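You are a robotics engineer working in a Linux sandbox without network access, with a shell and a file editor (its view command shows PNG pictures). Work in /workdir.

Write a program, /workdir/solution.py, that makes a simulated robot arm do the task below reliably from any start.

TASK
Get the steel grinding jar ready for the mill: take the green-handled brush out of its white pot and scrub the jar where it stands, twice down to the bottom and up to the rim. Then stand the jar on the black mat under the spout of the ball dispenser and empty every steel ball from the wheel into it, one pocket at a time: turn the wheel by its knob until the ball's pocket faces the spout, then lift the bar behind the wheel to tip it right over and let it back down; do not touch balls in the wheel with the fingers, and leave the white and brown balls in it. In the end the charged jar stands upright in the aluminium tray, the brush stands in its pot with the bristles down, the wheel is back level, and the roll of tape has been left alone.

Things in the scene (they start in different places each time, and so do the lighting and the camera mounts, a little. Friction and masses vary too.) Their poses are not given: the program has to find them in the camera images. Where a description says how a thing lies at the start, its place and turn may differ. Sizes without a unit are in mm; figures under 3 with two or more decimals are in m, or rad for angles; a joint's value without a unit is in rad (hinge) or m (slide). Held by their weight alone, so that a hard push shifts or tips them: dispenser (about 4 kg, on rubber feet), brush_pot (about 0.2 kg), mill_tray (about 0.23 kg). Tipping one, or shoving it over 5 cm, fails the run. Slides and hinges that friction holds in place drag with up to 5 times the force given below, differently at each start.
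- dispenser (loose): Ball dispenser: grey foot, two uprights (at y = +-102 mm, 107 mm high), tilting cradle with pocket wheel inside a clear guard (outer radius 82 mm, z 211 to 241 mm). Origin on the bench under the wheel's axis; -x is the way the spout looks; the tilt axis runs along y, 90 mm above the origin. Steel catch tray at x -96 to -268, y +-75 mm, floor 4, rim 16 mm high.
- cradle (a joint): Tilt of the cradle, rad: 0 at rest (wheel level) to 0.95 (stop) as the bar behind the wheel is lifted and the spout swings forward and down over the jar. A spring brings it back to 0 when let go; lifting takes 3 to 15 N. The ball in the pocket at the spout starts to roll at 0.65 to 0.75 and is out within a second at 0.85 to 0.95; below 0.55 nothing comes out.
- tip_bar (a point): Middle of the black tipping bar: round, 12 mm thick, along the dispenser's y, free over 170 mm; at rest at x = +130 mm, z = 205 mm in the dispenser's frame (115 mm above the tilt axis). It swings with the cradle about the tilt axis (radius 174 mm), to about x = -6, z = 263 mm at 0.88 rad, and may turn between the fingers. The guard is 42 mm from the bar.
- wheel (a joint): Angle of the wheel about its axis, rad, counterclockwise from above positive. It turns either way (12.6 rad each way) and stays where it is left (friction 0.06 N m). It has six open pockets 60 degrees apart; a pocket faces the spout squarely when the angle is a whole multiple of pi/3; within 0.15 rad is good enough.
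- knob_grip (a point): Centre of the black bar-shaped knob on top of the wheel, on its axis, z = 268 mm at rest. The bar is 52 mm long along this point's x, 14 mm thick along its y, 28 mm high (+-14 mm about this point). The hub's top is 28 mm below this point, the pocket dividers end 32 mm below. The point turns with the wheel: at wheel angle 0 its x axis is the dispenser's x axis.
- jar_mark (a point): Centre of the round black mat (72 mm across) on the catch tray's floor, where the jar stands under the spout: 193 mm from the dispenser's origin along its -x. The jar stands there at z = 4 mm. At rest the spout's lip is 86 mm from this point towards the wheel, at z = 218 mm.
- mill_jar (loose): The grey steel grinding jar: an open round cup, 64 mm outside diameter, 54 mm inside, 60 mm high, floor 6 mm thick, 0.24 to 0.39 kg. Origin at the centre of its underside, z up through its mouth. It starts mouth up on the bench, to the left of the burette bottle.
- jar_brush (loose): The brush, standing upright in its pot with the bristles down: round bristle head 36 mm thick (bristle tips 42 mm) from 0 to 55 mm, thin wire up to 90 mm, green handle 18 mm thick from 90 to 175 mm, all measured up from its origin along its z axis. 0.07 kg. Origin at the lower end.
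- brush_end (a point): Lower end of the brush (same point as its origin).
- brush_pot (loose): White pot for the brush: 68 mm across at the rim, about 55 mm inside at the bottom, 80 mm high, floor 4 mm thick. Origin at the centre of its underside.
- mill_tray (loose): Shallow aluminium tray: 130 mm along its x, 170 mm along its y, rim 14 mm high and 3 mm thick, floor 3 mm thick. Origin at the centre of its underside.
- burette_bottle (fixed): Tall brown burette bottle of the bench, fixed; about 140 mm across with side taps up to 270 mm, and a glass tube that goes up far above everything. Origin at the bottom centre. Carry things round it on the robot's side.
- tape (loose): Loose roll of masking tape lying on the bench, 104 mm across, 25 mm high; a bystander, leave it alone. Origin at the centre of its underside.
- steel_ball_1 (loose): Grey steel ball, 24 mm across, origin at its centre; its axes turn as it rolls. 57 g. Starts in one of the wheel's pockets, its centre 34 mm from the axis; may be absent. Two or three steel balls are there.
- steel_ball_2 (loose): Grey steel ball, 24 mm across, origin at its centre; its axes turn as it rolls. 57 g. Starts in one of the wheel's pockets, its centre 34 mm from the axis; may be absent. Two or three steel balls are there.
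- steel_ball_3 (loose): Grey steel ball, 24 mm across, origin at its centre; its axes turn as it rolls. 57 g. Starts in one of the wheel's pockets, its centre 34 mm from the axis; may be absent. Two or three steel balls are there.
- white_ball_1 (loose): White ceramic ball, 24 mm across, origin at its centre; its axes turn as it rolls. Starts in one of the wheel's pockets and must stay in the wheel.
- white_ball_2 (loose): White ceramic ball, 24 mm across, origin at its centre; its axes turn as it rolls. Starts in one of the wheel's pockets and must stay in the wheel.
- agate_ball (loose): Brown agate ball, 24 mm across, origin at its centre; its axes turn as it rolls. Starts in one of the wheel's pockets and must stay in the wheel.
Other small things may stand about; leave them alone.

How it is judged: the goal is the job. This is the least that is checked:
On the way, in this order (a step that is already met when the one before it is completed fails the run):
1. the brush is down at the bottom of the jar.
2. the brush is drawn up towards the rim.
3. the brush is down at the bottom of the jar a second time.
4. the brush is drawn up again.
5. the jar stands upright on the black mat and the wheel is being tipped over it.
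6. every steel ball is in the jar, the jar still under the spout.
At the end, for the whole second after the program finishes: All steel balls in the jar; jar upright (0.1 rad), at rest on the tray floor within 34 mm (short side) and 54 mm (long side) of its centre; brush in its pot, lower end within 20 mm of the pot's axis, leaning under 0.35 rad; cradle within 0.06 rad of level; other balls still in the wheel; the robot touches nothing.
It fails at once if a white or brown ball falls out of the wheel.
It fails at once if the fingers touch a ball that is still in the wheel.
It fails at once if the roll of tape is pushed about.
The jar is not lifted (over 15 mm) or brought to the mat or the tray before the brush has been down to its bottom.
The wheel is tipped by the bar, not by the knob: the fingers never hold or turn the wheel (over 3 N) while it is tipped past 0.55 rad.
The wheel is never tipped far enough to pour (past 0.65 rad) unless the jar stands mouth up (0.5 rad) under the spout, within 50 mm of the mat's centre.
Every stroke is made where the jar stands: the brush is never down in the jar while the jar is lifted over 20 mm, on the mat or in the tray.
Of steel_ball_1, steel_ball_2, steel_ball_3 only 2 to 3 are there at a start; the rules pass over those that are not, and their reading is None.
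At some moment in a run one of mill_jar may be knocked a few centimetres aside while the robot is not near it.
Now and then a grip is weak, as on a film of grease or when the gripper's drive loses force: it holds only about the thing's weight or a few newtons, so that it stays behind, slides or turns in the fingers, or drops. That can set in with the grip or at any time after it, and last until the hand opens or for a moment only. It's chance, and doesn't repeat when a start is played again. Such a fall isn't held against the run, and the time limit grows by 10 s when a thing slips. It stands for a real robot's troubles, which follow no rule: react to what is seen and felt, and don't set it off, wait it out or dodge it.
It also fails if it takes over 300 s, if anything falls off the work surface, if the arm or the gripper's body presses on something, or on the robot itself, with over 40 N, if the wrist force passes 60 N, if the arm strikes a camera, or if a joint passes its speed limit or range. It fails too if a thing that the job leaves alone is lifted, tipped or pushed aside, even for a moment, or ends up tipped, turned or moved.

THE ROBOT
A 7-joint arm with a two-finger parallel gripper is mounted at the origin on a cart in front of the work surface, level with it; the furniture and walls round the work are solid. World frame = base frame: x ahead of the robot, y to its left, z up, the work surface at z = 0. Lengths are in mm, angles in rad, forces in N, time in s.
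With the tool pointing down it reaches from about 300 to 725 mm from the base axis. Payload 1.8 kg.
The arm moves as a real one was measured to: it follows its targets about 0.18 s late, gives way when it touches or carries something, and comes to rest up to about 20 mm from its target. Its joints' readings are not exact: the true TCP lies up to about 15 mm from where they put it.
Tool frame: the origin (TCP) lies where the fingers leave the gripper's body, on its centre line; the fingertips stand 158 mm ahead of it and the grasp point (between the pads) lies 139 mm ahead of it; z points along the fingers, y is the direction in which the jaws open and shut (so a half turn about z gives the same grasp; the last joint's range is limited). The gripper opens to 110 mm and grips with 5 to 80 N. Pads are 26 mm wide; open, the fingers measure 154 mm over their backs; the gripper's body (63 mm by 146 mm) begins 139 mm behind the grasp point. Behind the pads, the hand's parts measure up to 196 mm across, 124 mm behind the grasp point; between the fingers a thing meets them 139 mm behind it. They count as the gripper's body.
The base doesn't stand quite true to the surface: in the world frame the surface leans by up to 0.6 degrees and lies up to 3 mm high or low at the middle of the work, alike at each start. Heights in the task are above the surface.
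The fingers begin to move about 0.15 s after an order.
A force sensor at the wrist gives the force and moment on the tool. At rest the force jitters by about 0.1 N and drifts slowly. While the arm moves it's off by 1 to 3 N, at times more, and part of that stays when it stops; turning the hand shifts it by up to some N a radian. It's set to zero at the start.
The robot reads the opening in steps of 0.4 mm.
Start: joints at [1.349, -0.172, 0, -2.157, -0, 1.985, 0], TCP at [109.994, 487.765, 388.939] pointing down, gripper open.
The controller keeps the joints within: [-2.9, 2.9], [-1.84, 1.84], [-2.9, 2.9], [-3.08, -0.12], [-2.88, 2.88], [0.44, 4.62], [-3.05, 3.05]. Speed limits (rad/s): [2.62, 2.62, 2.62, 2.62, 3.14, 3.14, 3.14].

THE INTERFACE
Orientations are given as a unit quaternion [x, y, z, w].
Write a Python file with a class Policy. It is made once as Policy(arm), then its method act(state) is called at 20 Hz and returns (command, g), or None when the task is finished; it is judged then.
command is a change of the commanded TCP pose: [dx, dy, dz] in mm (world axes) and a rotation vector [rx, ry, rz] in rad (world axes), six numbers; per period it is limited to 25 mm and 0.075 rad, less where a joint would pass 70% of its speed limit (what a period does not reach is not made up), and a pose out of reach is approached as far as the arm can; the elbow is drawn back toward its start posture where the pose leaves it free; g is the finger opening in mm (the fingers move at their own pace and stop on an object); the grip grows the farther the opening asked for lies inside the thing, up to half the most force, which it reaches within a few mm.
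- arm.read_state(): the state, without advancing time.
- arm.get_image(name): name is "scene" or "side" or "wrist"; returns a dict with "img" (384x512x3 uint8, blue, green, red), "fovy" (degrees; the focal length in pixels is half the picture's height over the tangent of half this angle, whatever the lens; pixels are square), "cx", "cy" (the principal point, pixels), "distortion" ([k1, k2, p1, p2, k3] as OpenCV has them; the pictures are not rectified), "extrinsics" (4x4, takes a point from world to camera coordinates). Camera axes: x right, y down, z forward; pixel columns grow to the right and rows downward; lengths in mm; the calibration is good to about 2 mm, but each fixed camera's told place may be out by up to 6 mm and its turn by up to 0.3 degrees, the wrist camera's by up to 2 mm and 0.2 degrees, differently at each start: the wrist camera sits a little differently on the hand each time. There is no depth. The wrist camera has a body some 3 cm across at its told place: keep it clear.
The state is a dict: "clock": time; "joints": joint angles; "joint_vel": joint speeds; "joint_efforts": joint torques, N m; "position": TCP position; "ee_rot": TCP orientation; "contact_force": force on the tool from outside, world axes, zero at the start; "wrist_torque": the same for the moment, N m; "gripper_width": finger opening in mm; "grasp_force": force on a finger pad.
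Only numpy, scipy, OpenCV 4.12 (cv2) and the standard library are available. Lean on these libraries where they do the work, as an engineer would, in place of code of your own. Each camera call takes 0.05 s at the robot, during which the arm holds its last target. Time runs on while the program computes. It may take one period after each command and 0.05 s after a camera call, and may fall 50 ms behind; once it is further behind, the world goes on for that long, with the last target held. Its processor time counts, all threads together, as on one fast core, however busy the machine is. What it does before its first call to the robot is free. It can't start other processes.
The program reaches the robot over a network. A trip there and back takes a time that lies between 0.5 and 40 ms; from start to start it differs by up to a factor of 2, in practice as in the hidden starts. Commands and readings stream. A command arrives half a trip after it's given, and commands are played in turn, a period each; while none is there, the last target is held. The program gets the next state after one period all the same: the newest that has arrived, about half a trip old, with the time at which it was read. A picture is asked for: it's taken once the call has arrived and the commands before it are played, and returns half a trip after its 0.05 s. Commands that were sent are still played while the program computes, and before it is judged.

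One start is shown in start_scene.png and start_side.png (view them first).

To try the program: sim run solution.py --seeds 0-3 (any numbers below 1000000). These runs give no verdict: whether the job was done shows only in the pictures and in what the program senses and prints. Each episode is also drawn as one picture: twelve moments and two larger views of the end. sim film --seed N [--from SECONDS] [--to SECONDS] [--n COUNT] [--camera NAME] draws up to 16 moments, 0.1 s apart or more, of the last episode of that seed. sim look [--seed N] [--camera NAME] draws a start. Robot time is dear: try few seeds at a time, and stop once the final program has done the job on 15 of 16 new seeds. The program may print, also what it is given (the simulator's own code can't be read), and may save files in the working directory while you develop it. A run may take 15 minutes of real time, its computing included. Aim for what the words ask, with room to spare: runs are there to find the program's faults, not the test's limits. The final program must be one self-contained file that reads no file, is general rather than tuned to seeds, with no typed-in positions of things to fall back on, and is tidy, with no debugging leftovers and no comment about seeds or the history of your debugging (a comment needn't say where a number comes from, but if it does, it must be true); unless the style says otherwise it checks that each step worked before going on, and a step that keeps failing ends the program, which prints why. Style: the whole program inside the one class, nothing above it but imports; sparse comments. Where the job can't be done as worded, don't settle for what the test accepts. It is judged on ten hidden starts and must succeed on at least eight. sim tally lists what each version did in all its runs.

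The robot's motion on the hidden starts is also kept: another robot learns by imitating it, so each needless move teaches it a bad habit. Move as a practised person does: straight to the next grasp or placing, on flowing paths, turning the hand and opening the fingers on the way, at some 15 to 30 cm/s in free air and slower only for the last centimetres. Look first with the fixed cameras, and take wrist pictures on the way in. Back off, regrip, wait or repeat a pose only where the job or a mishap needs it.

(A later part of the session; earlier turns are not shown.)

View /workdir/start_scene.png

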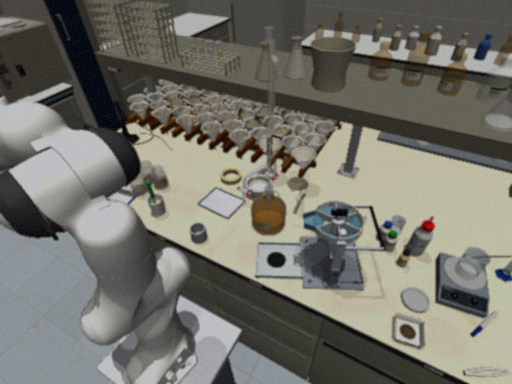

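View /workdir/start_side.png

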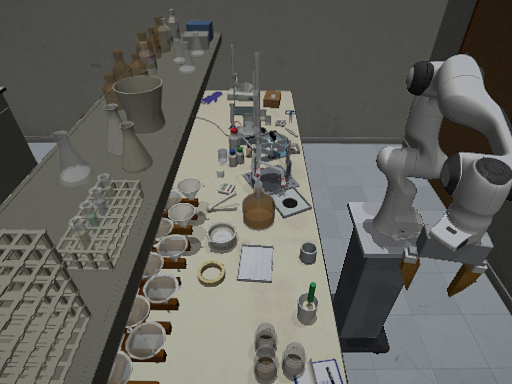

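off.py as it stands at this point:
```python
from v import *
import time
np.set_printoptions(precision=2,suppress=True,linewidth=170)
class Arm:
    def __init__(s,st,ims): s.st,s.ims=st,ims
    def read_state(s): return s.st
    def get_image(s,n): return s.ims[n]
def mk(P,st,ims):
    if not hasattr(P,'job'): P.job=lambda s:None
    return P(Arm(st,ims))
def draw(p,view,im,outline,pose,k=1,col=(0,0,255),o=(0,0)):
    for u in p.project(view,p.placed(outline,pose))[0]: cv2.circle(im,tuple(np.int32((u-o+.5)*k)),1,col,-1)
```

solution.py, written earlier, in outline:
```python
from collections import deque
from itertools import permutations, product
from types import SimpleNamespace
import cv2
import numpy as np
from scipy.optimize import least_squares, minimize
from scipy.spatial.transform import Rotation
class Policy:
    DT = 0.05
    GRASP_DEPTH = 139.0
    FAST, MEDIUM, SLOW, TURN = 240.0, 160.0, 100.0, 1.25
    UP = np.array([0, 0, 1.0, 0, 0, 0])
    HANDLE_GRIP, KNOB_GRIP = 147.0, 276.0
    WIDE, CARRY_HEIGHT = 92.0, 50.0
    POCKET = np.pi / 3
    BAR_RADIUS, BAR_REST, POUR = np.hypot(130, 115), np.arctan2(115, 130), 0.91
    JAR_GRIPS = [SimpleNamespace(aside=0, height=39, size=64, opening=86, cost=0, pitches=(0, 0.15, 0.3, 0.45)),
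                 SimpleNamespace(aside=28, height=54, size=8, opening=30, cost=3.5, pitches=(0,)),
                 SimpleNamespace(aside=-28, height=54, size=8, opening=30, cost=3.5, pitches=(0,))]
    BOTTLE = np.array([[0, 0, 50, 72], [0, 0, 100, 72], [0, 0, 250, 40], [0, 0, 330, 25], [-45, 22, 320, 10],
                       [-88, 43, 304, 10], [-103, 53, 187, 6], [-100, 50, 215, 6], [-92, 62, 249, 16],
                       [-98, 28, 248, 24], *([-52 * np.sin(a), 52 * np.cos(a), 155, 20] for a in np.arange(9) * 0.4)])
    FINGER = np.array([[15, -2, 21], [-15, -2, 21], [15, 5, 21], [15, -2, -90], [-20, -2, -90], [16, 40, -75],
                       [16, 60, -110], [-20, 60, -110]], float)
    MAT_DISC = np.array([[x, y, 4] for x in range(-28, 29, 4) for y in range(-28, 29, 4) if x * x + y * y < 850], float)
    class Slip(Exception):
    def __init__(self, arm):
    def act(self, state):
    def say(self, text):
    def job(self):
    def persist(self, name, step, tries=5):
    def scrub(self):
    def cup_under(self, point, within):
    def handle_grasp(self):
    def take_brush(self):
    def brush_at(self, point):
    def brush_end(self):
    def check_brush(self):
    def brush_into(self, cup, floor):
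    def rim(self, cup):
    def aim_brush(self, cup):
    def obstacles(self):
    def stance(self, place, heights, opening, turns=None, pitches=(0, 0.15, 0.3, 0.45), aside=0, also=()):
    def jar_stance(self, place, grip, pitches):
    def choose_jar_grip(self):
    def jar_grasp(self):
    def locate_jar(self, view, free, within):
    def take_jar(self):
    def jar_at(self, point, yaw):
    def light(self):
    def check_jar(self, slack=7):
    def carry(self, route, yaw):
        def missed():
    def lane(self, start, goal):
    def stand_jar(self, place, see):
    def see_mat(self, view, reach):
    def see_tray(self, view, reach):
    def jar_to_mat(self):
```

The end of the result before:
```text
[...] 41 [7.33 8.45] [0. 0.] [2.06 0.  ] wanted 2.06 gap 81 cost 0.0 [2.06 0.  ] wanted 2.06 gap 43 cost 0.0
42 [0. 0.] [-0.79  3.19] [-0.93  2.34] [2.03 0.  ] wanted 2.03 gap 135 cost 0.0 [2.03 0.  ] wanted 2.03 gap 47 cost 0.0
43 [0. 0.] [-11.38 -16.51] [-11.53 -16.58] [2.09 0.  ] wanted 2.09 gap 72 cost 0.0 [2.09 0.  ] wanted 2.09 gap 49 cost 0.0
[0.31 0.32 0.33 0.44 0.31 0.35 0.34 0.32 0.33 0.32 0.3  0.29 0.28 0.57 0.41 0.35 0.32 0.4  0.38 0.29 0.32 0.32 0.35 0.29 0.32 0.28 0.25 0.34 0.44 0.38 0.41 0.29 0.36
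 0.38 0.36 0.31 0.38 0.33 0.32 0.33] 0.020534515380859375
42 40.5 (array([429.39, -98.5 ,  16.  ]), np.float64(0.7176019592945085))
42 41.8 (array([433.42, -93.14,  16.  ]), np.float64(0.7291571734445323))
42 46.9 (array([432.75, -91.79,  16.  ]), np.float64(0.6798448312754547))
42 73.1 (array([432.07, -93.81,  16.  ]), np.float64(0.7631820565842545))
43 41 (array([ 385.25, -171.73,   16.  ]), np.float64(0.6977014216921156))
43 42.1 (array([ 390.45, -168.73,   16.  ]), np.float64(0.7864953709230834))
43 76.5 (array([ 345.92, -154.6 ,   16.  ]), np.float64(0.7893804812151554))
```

```bash
cd /workdir && cat > t14.py <<'E'
from off import *
from solution import Policy
C=pickle.load(open('d/cap.pkl','rb'));p=mk(Policy,*L(0));p.survey();T=[]
G=p.grid([-11, 0, 0, 0], [78, 66, 0, 0], [1.5, 1.5, 1, 1])
for c in C:
    if c['kind']=='locate' and np.linalg.norm((c['res']-c['mat'])[:2])<70:
        p.jar,p.mat=c['res'],c['mat'];b,m=p.spot_ball(c['view'],G)
        if m>.405:
            im=c['view'].image.copy();draw(p,c['view'],im,p.ring(12,0,8),np.r_[b,0]);cv2.putText(im,'%s %.1f %.2f'%(c['seed'],c['t'],m),(5,20),0,.6,(0,0,255),2);T.append(im)
cv2.imwrite('t.png',np.hstack(T[:4]))
E
python3 t14.py
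```

View /workdir/t.png

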